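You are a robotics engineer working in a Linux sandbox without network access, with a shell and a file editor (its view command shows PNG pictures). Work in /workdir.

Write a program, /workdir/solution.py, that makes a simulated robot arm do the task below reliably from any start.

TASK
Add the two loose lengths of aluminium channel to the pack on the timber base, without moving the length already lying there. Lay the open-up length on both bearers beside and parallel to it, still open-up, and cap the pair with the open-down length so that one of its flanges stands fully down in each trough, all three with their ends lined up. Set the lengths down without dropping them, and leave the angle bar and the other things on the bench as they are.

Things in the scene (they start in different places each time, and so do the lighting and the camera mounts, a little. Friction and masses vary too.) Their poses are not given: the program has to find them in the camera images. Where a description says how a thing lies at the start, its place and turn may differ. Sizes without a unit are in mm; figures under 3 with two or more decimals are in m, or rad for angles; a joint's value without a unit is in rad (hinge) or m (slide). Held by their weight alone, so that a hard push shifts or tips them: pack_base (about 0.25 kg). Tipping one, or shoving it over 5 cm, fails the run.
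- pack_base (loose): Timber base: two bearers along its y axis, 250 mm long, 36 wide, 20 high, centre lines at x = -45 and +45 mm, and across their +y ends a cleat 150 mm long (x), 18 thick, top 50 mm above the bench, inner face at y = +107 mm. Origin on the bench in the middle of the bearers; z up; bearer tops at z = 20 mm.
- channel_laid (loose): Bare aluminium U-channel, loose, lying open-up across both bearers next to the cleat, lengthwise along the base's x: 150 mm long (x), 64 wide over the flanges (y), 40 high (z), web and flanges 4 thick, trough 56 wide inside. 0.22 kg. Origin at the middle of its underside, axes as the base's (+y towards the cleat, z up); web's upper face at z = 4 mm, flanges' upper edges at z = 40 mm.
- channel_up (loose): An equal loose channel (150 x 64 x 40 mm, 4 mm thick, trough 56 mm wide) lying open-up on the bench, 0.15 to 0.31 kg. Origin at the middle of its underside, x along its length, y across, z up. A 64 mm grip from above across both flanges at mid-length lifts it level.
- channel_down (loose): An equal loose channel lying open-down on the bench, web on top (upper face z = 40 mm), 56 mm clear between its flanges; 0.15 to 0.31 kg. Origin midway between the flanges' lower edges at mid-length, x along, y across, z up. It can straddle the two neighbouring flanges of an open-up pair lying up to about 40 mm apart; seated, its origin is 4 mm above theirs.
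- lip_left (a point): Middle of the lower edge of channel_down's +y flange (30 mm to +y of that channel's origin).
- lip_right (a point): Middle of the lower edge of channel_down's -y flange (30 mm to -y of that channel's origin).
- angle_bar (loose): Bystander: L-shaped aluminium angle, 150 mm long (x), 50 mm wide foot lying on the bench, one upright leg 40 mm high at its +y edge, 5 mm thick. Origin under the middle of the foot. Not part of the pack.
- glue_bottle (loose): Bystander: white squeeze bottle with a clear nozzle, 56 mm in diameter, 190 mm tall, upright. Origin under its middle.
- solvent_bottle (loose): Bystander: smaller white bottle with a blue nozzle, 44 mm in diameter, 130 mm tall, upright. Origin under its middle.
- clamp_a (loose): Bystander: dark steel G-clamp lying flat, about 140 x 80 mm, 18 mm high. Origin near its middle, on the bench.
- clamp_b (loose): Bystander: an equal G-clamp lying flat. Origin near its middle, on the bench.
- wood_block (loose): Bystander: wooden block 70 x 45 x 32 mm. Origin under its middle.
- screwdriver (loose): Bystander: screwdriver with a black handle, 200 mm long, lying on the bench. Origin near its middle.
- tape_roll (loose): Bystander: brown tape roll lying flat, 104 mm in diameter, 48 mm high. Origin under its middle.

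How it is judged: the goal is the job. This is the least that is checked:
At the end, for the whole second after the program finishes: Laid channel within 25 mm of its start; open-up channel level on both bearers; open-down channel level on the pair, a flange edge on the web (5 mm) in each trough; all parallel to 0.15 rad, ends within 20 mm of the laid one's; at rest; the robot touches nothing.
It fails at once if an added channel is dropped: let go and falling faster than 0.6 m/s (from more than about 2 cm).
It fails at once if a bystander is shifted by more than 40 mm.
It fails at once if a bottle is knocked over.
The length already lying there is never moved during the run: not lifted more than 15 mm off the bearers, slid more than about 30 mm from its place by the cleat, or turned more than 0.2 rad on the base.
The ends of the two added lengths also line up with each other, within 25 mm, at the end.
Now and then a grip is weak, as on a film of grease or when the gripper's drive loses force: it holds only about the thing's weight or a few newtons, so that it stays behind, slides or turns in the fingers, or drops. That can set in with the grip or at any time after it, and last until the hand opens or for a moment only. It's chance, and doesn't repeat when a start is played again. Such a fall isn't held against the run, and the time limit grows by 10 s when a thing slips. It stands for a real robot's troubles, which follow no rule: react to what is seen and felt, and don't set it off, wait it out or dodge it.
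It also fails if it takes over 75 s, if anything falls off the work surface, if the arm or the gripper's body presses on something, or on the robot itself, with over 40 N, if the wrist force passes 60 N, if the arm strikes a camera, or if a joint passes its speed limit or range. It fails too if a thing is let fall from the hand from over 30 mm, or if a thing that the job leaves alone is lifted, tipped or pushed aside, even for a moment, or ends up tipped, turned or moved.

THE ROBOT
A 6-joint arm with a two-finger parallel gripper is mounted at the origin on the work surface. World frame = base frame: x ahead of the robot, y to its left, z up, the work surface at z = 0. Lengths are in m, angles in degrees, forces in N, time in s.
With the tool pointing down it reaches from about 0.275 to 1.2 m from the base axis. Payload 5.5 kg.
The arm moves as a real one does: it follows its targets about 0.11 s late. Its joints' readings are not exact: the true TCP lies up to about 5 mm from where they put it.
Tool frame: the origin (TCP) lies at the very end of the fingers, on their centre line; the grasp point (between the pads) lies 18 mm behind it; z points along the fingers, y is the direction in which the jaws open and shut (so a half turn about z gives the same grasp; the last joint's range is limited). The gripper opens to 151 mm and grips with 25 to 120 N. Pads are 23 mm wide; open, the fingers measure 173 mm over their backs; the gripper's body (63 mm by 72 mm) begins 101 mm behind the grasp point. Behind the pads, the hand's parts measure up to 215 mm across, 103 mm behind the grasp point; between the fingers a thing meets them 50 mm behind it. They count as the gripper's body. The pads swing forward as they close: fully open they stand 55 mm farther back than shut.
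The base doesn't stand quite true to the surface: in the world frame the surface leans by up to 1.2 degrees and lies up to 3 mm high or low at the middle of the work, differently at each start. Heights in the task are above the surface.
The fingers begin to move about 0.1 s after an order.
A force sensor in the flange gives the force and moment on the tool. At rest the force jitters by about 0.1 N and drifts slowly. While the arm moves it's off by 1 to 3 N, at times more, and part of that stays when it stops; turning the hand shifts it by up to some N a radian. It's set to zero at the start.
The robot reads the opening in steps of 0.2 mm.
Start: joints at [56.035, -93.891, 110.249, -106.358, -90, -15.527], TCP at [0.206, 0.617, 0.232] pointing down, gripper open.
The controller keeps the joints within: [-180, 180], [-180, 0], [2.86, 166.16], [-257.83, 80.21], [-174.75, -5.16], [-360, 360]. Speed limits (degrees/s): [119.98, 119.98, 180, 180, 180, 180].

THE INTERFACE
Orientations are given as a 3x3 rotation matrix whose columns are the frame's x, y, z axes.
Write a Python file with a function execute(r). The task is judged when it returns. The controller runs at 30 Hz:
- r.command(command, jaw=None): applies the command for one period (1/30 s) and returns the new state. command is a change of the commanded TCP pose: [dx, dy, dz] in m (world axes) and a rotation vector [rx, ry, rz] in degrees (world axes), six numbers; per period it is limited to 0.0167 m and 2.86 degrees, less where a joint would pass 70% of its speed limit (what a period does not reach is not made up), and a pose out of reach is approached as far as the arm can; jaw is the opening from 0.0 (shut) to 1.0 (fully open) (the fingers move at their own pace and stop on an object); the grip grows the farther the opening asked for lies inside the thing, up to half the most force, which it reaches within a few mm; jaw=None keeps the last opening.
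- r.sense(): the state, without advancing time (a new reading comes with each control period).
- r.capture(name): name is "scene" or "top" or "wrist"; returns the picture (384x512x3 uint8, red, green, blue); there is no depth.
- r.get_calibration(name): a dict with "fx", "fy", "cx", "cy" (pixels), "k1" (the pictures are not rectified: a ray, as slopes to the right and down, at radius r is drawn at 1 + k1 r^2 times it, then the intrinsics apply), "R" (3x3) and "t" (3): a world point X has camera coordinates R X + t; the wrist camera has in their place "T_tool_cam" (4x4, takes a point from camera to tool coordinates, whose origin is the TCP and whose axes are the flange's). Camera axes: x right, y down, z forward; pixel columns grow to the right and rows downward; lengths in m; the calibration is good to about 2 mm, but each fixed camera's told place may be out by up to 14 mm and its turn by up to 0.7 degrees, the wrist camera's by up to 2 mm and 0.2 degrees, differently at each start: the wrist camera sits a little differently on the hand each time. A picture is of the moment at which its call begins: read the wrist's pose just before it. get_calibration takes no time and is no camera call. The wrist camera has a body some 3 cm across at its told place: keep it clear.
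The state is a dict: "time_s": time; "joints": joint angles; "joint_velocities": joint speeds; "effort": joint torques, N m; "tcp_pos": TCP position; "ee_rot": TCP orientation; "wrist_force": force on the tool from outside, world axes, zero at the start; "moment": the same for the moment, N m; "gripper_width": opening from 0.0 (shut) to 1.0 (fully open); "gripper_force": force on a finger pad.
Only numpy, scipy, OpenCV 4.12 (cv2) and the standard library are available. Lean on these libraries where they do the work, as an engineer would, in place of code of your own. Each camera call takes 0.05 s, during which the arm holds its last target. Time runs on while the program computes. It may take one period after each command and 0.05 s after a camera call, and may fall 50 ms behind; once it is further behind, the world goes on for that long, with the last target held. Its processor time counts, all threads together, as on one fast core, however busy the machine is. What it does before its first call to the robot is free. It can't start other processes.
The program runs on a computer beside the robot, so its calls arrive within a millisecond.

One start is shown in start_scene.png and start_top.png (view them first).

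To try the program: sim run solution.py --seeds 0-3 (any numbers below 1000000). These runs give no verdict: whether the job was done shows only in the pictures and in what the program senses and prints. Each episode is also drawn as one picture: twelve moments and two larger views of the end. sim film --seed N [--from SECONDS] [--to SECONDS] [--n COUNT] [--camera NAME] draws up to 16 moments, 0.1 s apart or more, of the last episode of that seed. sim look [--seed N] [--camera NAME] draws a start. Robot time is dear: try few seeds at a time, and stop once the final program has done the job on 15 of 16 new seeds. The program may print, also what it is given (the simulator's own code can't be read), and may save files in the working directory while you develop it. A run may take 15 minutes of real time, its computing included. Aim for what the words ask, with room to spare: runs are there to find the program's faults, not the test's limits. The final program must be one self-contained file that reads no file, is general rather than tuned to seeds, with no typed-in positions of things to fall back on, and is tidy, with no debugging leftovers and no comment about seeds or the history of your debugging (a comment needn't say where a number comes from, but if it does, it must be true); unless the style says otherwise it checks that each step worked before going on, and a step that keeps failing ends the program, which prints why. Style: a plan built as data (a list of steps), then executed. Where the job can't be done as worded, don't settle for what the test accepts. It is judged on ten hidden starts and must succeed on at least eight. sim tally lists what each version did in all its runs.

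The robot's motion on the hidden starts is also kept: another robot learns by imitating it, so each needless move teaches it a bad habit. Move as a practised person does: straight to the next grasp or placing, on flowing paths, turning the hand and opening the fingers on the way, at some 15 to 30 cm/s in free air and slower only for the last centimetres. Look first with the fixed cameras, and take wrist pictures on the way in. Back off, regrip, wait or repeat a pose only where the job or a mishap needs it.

View /workdir/start_scene.png

View /workdir/start_top.png

```bash
cd /workdir; ls -la; sim --help; sim run --help; sim look --help; sim film --help; nproc; python3 -c "import cv2,scipy,numpy;print(cv2.__version__,scipy.__version__,numpy.__version__)"
```

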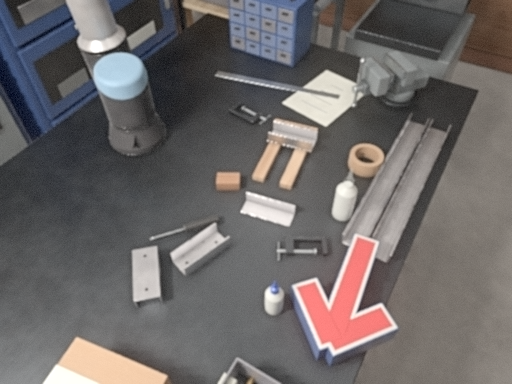

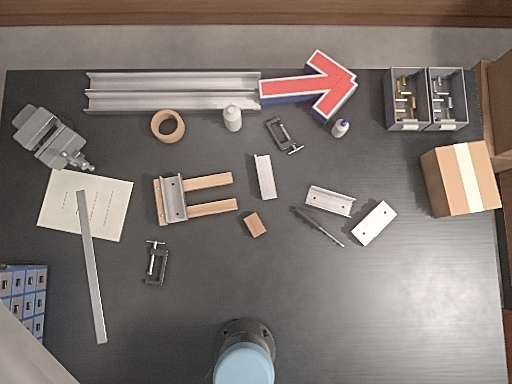

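```text
total 584
drwxr-xr-x  3 agent agent   4096 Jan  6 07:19 .
drwxr-xr-x 23 root  root    4096 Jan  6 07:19 ..
drwxr-xr-x  2 agent agent   4096 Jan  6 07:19 pics
-rw-r--r--  1 agent agent 295018 Jan  1  1970 start_scene.png
-rw-r--r--  1 agent agent 285287 Jan  1  1970 start_top.png
usage: sim [-h] {run,look,film,tally} ...

positional arguments:
  {run,look,film,tally}

options:
  -h, --help            show this help message and exit
usage: sim run [-h] [--seeds SEEDS] [--film] program

positional arguments:
  program

options:
  -h, --help     show this help message and exit
  --seeds SEEDS
  --film
usage: sim look [-h] [--seed SEED] [--camera CAMERA]

options:
  -h, --help       show this help message and exit
  --seed SEED
  --camera CAMERA
usage: sim film [-h] [--seed SEED] [--from START] [--to STOP] [--n N]
                [--camera CAMERA]

options:
  -h, --help       show this help message and exit
  --seed SEED
  --from START
  --to STOP
  --n N
  --camera CAMERA
4
4.12.0 1.16.1 2.3.5
```

```bash
cd /workdir; for s in 0 1 2 3 4 5; do sim look --seed $s --camera top; done; sim look --seed 0 --camera wrist; sim look --seed 0 --camera scene; ls pics; sim tally
```

```text
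picture: /workdir/pics/look_1.png
picture: /workdir/pics/look_2.png
picture: /workdir/pics/look_3.png
picture: /workdir/pics/look_4.png
picture: /workdir/pics/look_5.png
picture: /workdir/pics/look_6.png
picture: /workdir/pics/look_7.png
picture: /workdir/pics/look_8.png
look_1.png
look_2.png
look_3.png
look_4.png
look_5.png
look_6.png
look_7.png
look_8.png
no runs yet
```

```bash
cd /workdir; python3 -c "
import cv2,numpy as np
im=[cv2.imread(f'pics/look_{i}.png') for i in range(1,9)]
print([i.shape for i in im])
im=[cv2.resize(i,(512,384)) for i in im]
cv2.imwrite('m.png',np.vstack([np.hstack(im[0:3]),np.hstack(im[3:6]),np.hstack(im[6:8]+[im[0]*0])]))"
```

View /workdir/m.png

```text
[(384, 512, 3), (384, 512, 3), (384, 512, 3), (384, 512, 3), (384, 512, 3), (384, 512, 3), (384, 512, 3), (384, 512, 3)]
```

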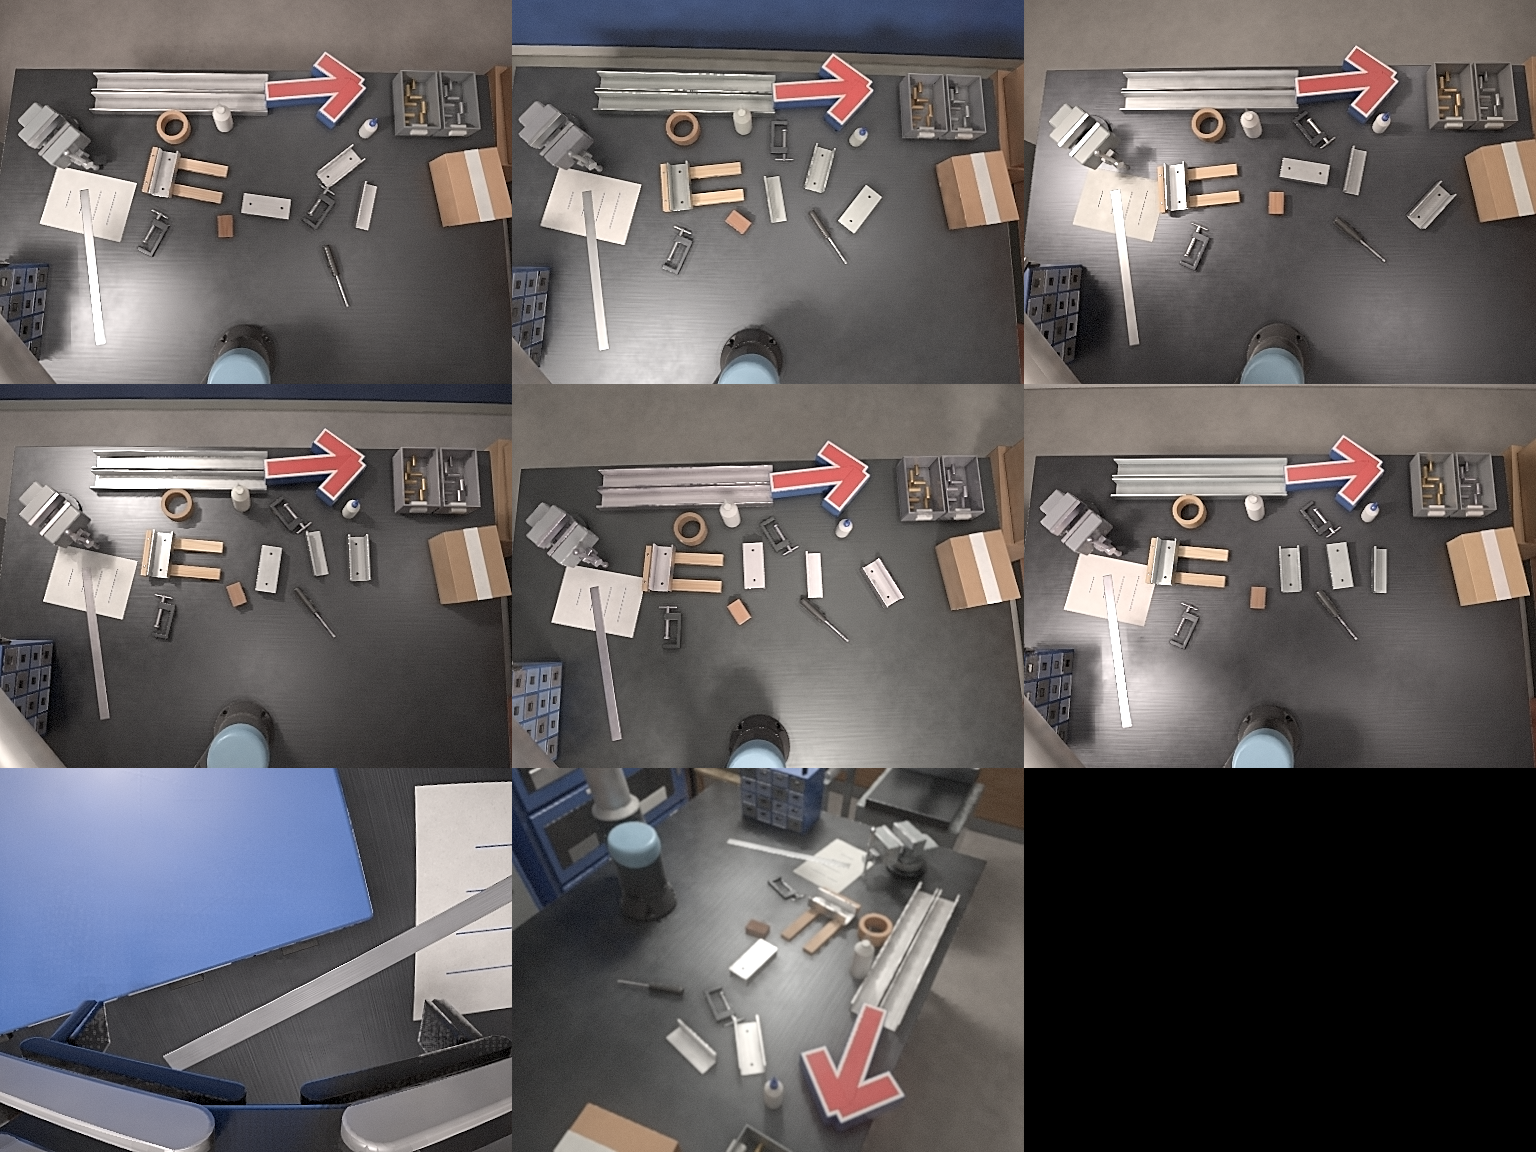

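```bash
cd /workdir; mkdir -p data; cat > probe.py <<'E'
import numpy as np, pickle, time, os
from scipy.spatial.transform import Rotation as Rot
def execute(r):
    np.set_printoptions(precision=4,suppress=True)
    D={'cal':{n:r.get_calibration(n) for n in('top','scene','wrist')},'shots':[],'log':[]}
    s=r.sense(); print(s); print(D['cal'])
    D['top']=r.capture('top');D['scene']=r.capture('scene')
    P=[np.array(s['tcp_pos']),np.array(s['ee_rot'])]
    def cmd(d,jaw=None):
        s=r.command(d,jaw); D['log'].append((P[0].copy(),jaw,s)); return s
    def shot():
        s=r.sense(); D['shots'].append((s,r.capture('wrist')))
    def go(p,yaw,jaw=None,v=0.25,every=0):
        R=Rot.from_euler('z',yaw,degrees=True).as_matrix()@np.diag([1,-1,-1.])
        rv=Rot.from_matrix(R@P[1].T).as_rotvec(degrees=True); d=np.array(p)-P[0]
        n=int(30*max(np.linalg.norm(d)/v*1.5,np.linalg.norm(rv)/50,0.3))
        u=(1-np.cos(np.linspace(0,np.pi,n+1)))/2
        for i,k in enumerate(np.diff(u)):
            P[0]=P[0]+d*k
            cmd(np.r_[d*k,rv*k],jaw)
            if every and i%every==every-1: shot()
        P[1]=R
        for i in range(8): s=cmd(np.zeros(6),jaw)
        print(p,yaw,np.array(s['tcp_pos']),np.array(s['joints']),np.array(s['wrist_force']))
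    y0=np.degrees(np.arctan2(P[1][1,0],P[1][0,0])); print('yaw',y0)
    T=np.array(D['cal']['wrist']['T_tool_cam']); print(P[1]@T[:3,3],P[1]@T[:3,2])
    go([0.42,0.35,0.27],y0,0.62); shot()
    go([0.5,0.15,0.25],y0,every=10); shot()
    go([0.5,-0.1,0.25],y0,every=15); shot()
    go([0.5,-0.3,0.25],y0); shot()
    go([0.36,0.0,0.1],y0); shot()
    for jaw in (0.62,0.5,0.42,0.0):
        go([0.36,0.0,0.015],y0,jaw)
        for i in range(15): s=cmd(np.zeros(6))
        f0=s['wrist_force'][2]; shot()
        for i in range(160):
            P[0]=P[0]+[0,0,-0.0003]; s=cmd([0,0,-0.0003,0,0,0])
            if s['wrist_force'][2]-f0>5: break
        print('touch',jaw,s['gripper_width'],s['tcp_pos'],P[0],s['wrist_force'][2]-f0)
        go([0.36,0.0,0.015],y0)
    pickle.dump(D,open('data/probe%d.pk'%len(os.listdir('data')),'wb'))
E
sim run probe.py --seeds 0
```

```text
seed 0: ran (27.22 s)
  peaks (forces smoothed over 0.04 s; joint_speed as a share of its limit): {'wrist_N': 34.83, 'joint_speed': 0.25}
  printed:
    {'time_s': 0.0, 'joints': array([  56.0351,  -93.8907,  110.2489, -106.3581,  -90.0001,  -15.5277]), 'joint_velocities': array([ 0.0904, -0.0482, -0.1914, -0.0722, -0.16  , -0.0163]), 'effort': array([  0.0394, -41.1002, -47.0286,  -4.4996,  -0.0116,   0.0063]), 'tcp_pos': array([0.2056, 0.6166, 0.232 ]), 'ee_rot': array([[ 0.3163,  0.9487,  0.    ],
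           [ 0.9487, -0.3163, -0.    ],
           [-0.    ,  0.    , -1.    ]]), 'wrist_force': array([0., 0., 0.]), 'moment': array([-0.0001, -0.0009,  0.0005]), 'gripper_force': 0.0, 'gripper_width': 0.9994827586206897}
    {'top': {'fx': 361.1836512490091, 'fy': 361.1836512490091, 'cx': 260.9848710333908, 'cy': 190.5209889071816, 'k1': -0.030282056789524003, 'R': array([[ 0.0052, -0.9999, -0.0112],
           [-0.9864, -0.0033, -0.1643],
           [ 0.1643,  0.0119, -0.9863]]), 't': array([-0.0475,  0.518 ,  1.1216])}, 'scene': {'fx': 435.5567052864499, 'fy': 435.5567052864499, 'cx': 254.9157783890979, 'cy': 193.79875848836468, 'k1': 0.042053897358835905, 'R': array([[ 0.8627,  0.5057,  0.0077],
           [ 0.3826, -0.6427, -0.6638],
           [-0.3307,  0.5755, -0.7479]]), 't': array([-0.4108, -0.1875,  1.5408])}, 'wrist': {'fx': 400.8287586085761, 'fy': 400.8287586085761, 'cx': 251.3485316952771, 'cy': 190.54047345987829, 'k1': -0.13217970814110186, 'T_tool_cam': array([[ 0.0007, -0.9437, -0.3309,  0.0889],
           [ 1.    ,  0.0007,  0.0002, -0.0055],
           [ 0.0001, -0.3309,  0.9437, -0.2237],
           [ 0.    ,  0.    ,  0.    ,  1.    ]])}}
    yaw 71.56274366508869
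    [0.0229 0.0861 0.2237] [-0.1045 -0.3139 -0.9437]
    [0.42, 0.35, 0.27] 71.56274366508869 [0.42 0.35 0.27] [  21.2468 -105.4712  115.7637 -100.2933  -90.0001  -50.312 ] [-0.5087  0.5653 -0.1327]
    [0.5, 0.15, 0.25] 71.56274366508869 [0.5  0.15 0.25] [  -2.7719 -107.7747  119.3917 -101.6156  -89.9999  -74.3294] [-0.2058  0.3479  0.1588]
    [0.5, -0.1, 0.25] 71.56274366508869 [ 0.5  -0.1   0.25] [ -31.2635 -109.1343  120.2792 -101.145   -89.9998 -102.8231] [0.0319 0.5155 0.0785]
    [0.5, -0.3, 0.25] 71.56274366508869 [ 0.5  -0.3   0.25] [ -48.327  -101.1789  114.6092 -103.4276  -89.9998 -119.885 ] [0.185  0.4904 0.0426]
    [0.36, 0.0, 0.1] 71.56274366508869 [0.36 0.   0.1 ] [ -28.9024 -124.1069  143.4144 -109.3077  -89.9998 -100.4678] [-0.2031 -0.4172  0.3998]
    [0.36, 0.0, 0.015] 71.56274366508869 [0.3599 0.0001 0.015 ] [ -28.904  -117.7093  150.465  -122.7374  -89.9994 -100.4654] [-0.0402  0.1889  0.3362]
    touch 0.62 0.6199137931034483 [ 0.36    0.     -0.0114] [ 0.36   -0.     -0.0123] 8.497752982523638
    [0.36, 0.0, 0.015] 71.56274366508869 [ 0.3601 -0.      0.015 ] [ -28.9024 -117.7093  150.4647 -122.7699  -89.9999 -100.4656] [-0.2267  0.2471 -0.1673]
    [0.36, 0.0, 0.015] 71.56274366508869 [0.36  0.    0.015] [ -28.9032 -117.7118  150.4647 -122.7535  -89.9991 -100.4652] [-0.0885  0.069  -0.2205]
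    touch 0.5 0.49974137931034485 [ 0.36   -0.     -0.0057] [ 0.36    0.     -0.0066] 13.165142697425095
    [0.36, 0.0, 0.015] 71.56274366508869 [ 0.3601 -0.      0.015 ] [ -28.9025 -117.7096  150.4647 -122.7654  -89.9997 -100.4654] [ 0.1633  0.0081 -0.2447]
    [0.36, 0.0, 0.015] 71.56274366508869 [0.36  0.    0.015] [ -28.9032 -117.712   150.465  -122.7532  -89.9997 -100.4655] [-0.1157  0.2146 -0.031 ]
    touch 0.42 0.4206034482758621 [ 0.36    0.     -0.0027] [ 0.36    0.     -0.0036] 8.51274670949685
    [0.36, 0.0, 0.015] 71.56274366508869 [ 0.3601 -0.      0.015 ] [ -28.9024 -117.7102  150.4651 -122.7635  -90.     -100.4654] [ 0.0235  0.463  -0.1123]
    [0.36, 0.0, 0.015] 71.56274366508869 [0.36  0.    0.015] [ -28.903  -117.7117  150.4651 -122.7532  -89.9996 -100.4652] [ 0.0233  0.237  -0.0978]
    touch 0.0 0.0 [ 0.3601 -0.      0.004 ] [0.36  0.    0.003] 15.767885021980389
    [0.36, 0.0, 0.015] 71.56274366508869 [ 0.36  -0.     0.015] [ -28.9028 -117.7104  150.4652 -122.7592  -89.9998 -100.4652] [-0.1882  0.2923 -0.0483]
seed 0 drawn, picture: /workdir/pics/film_1_0.png
1 run
```

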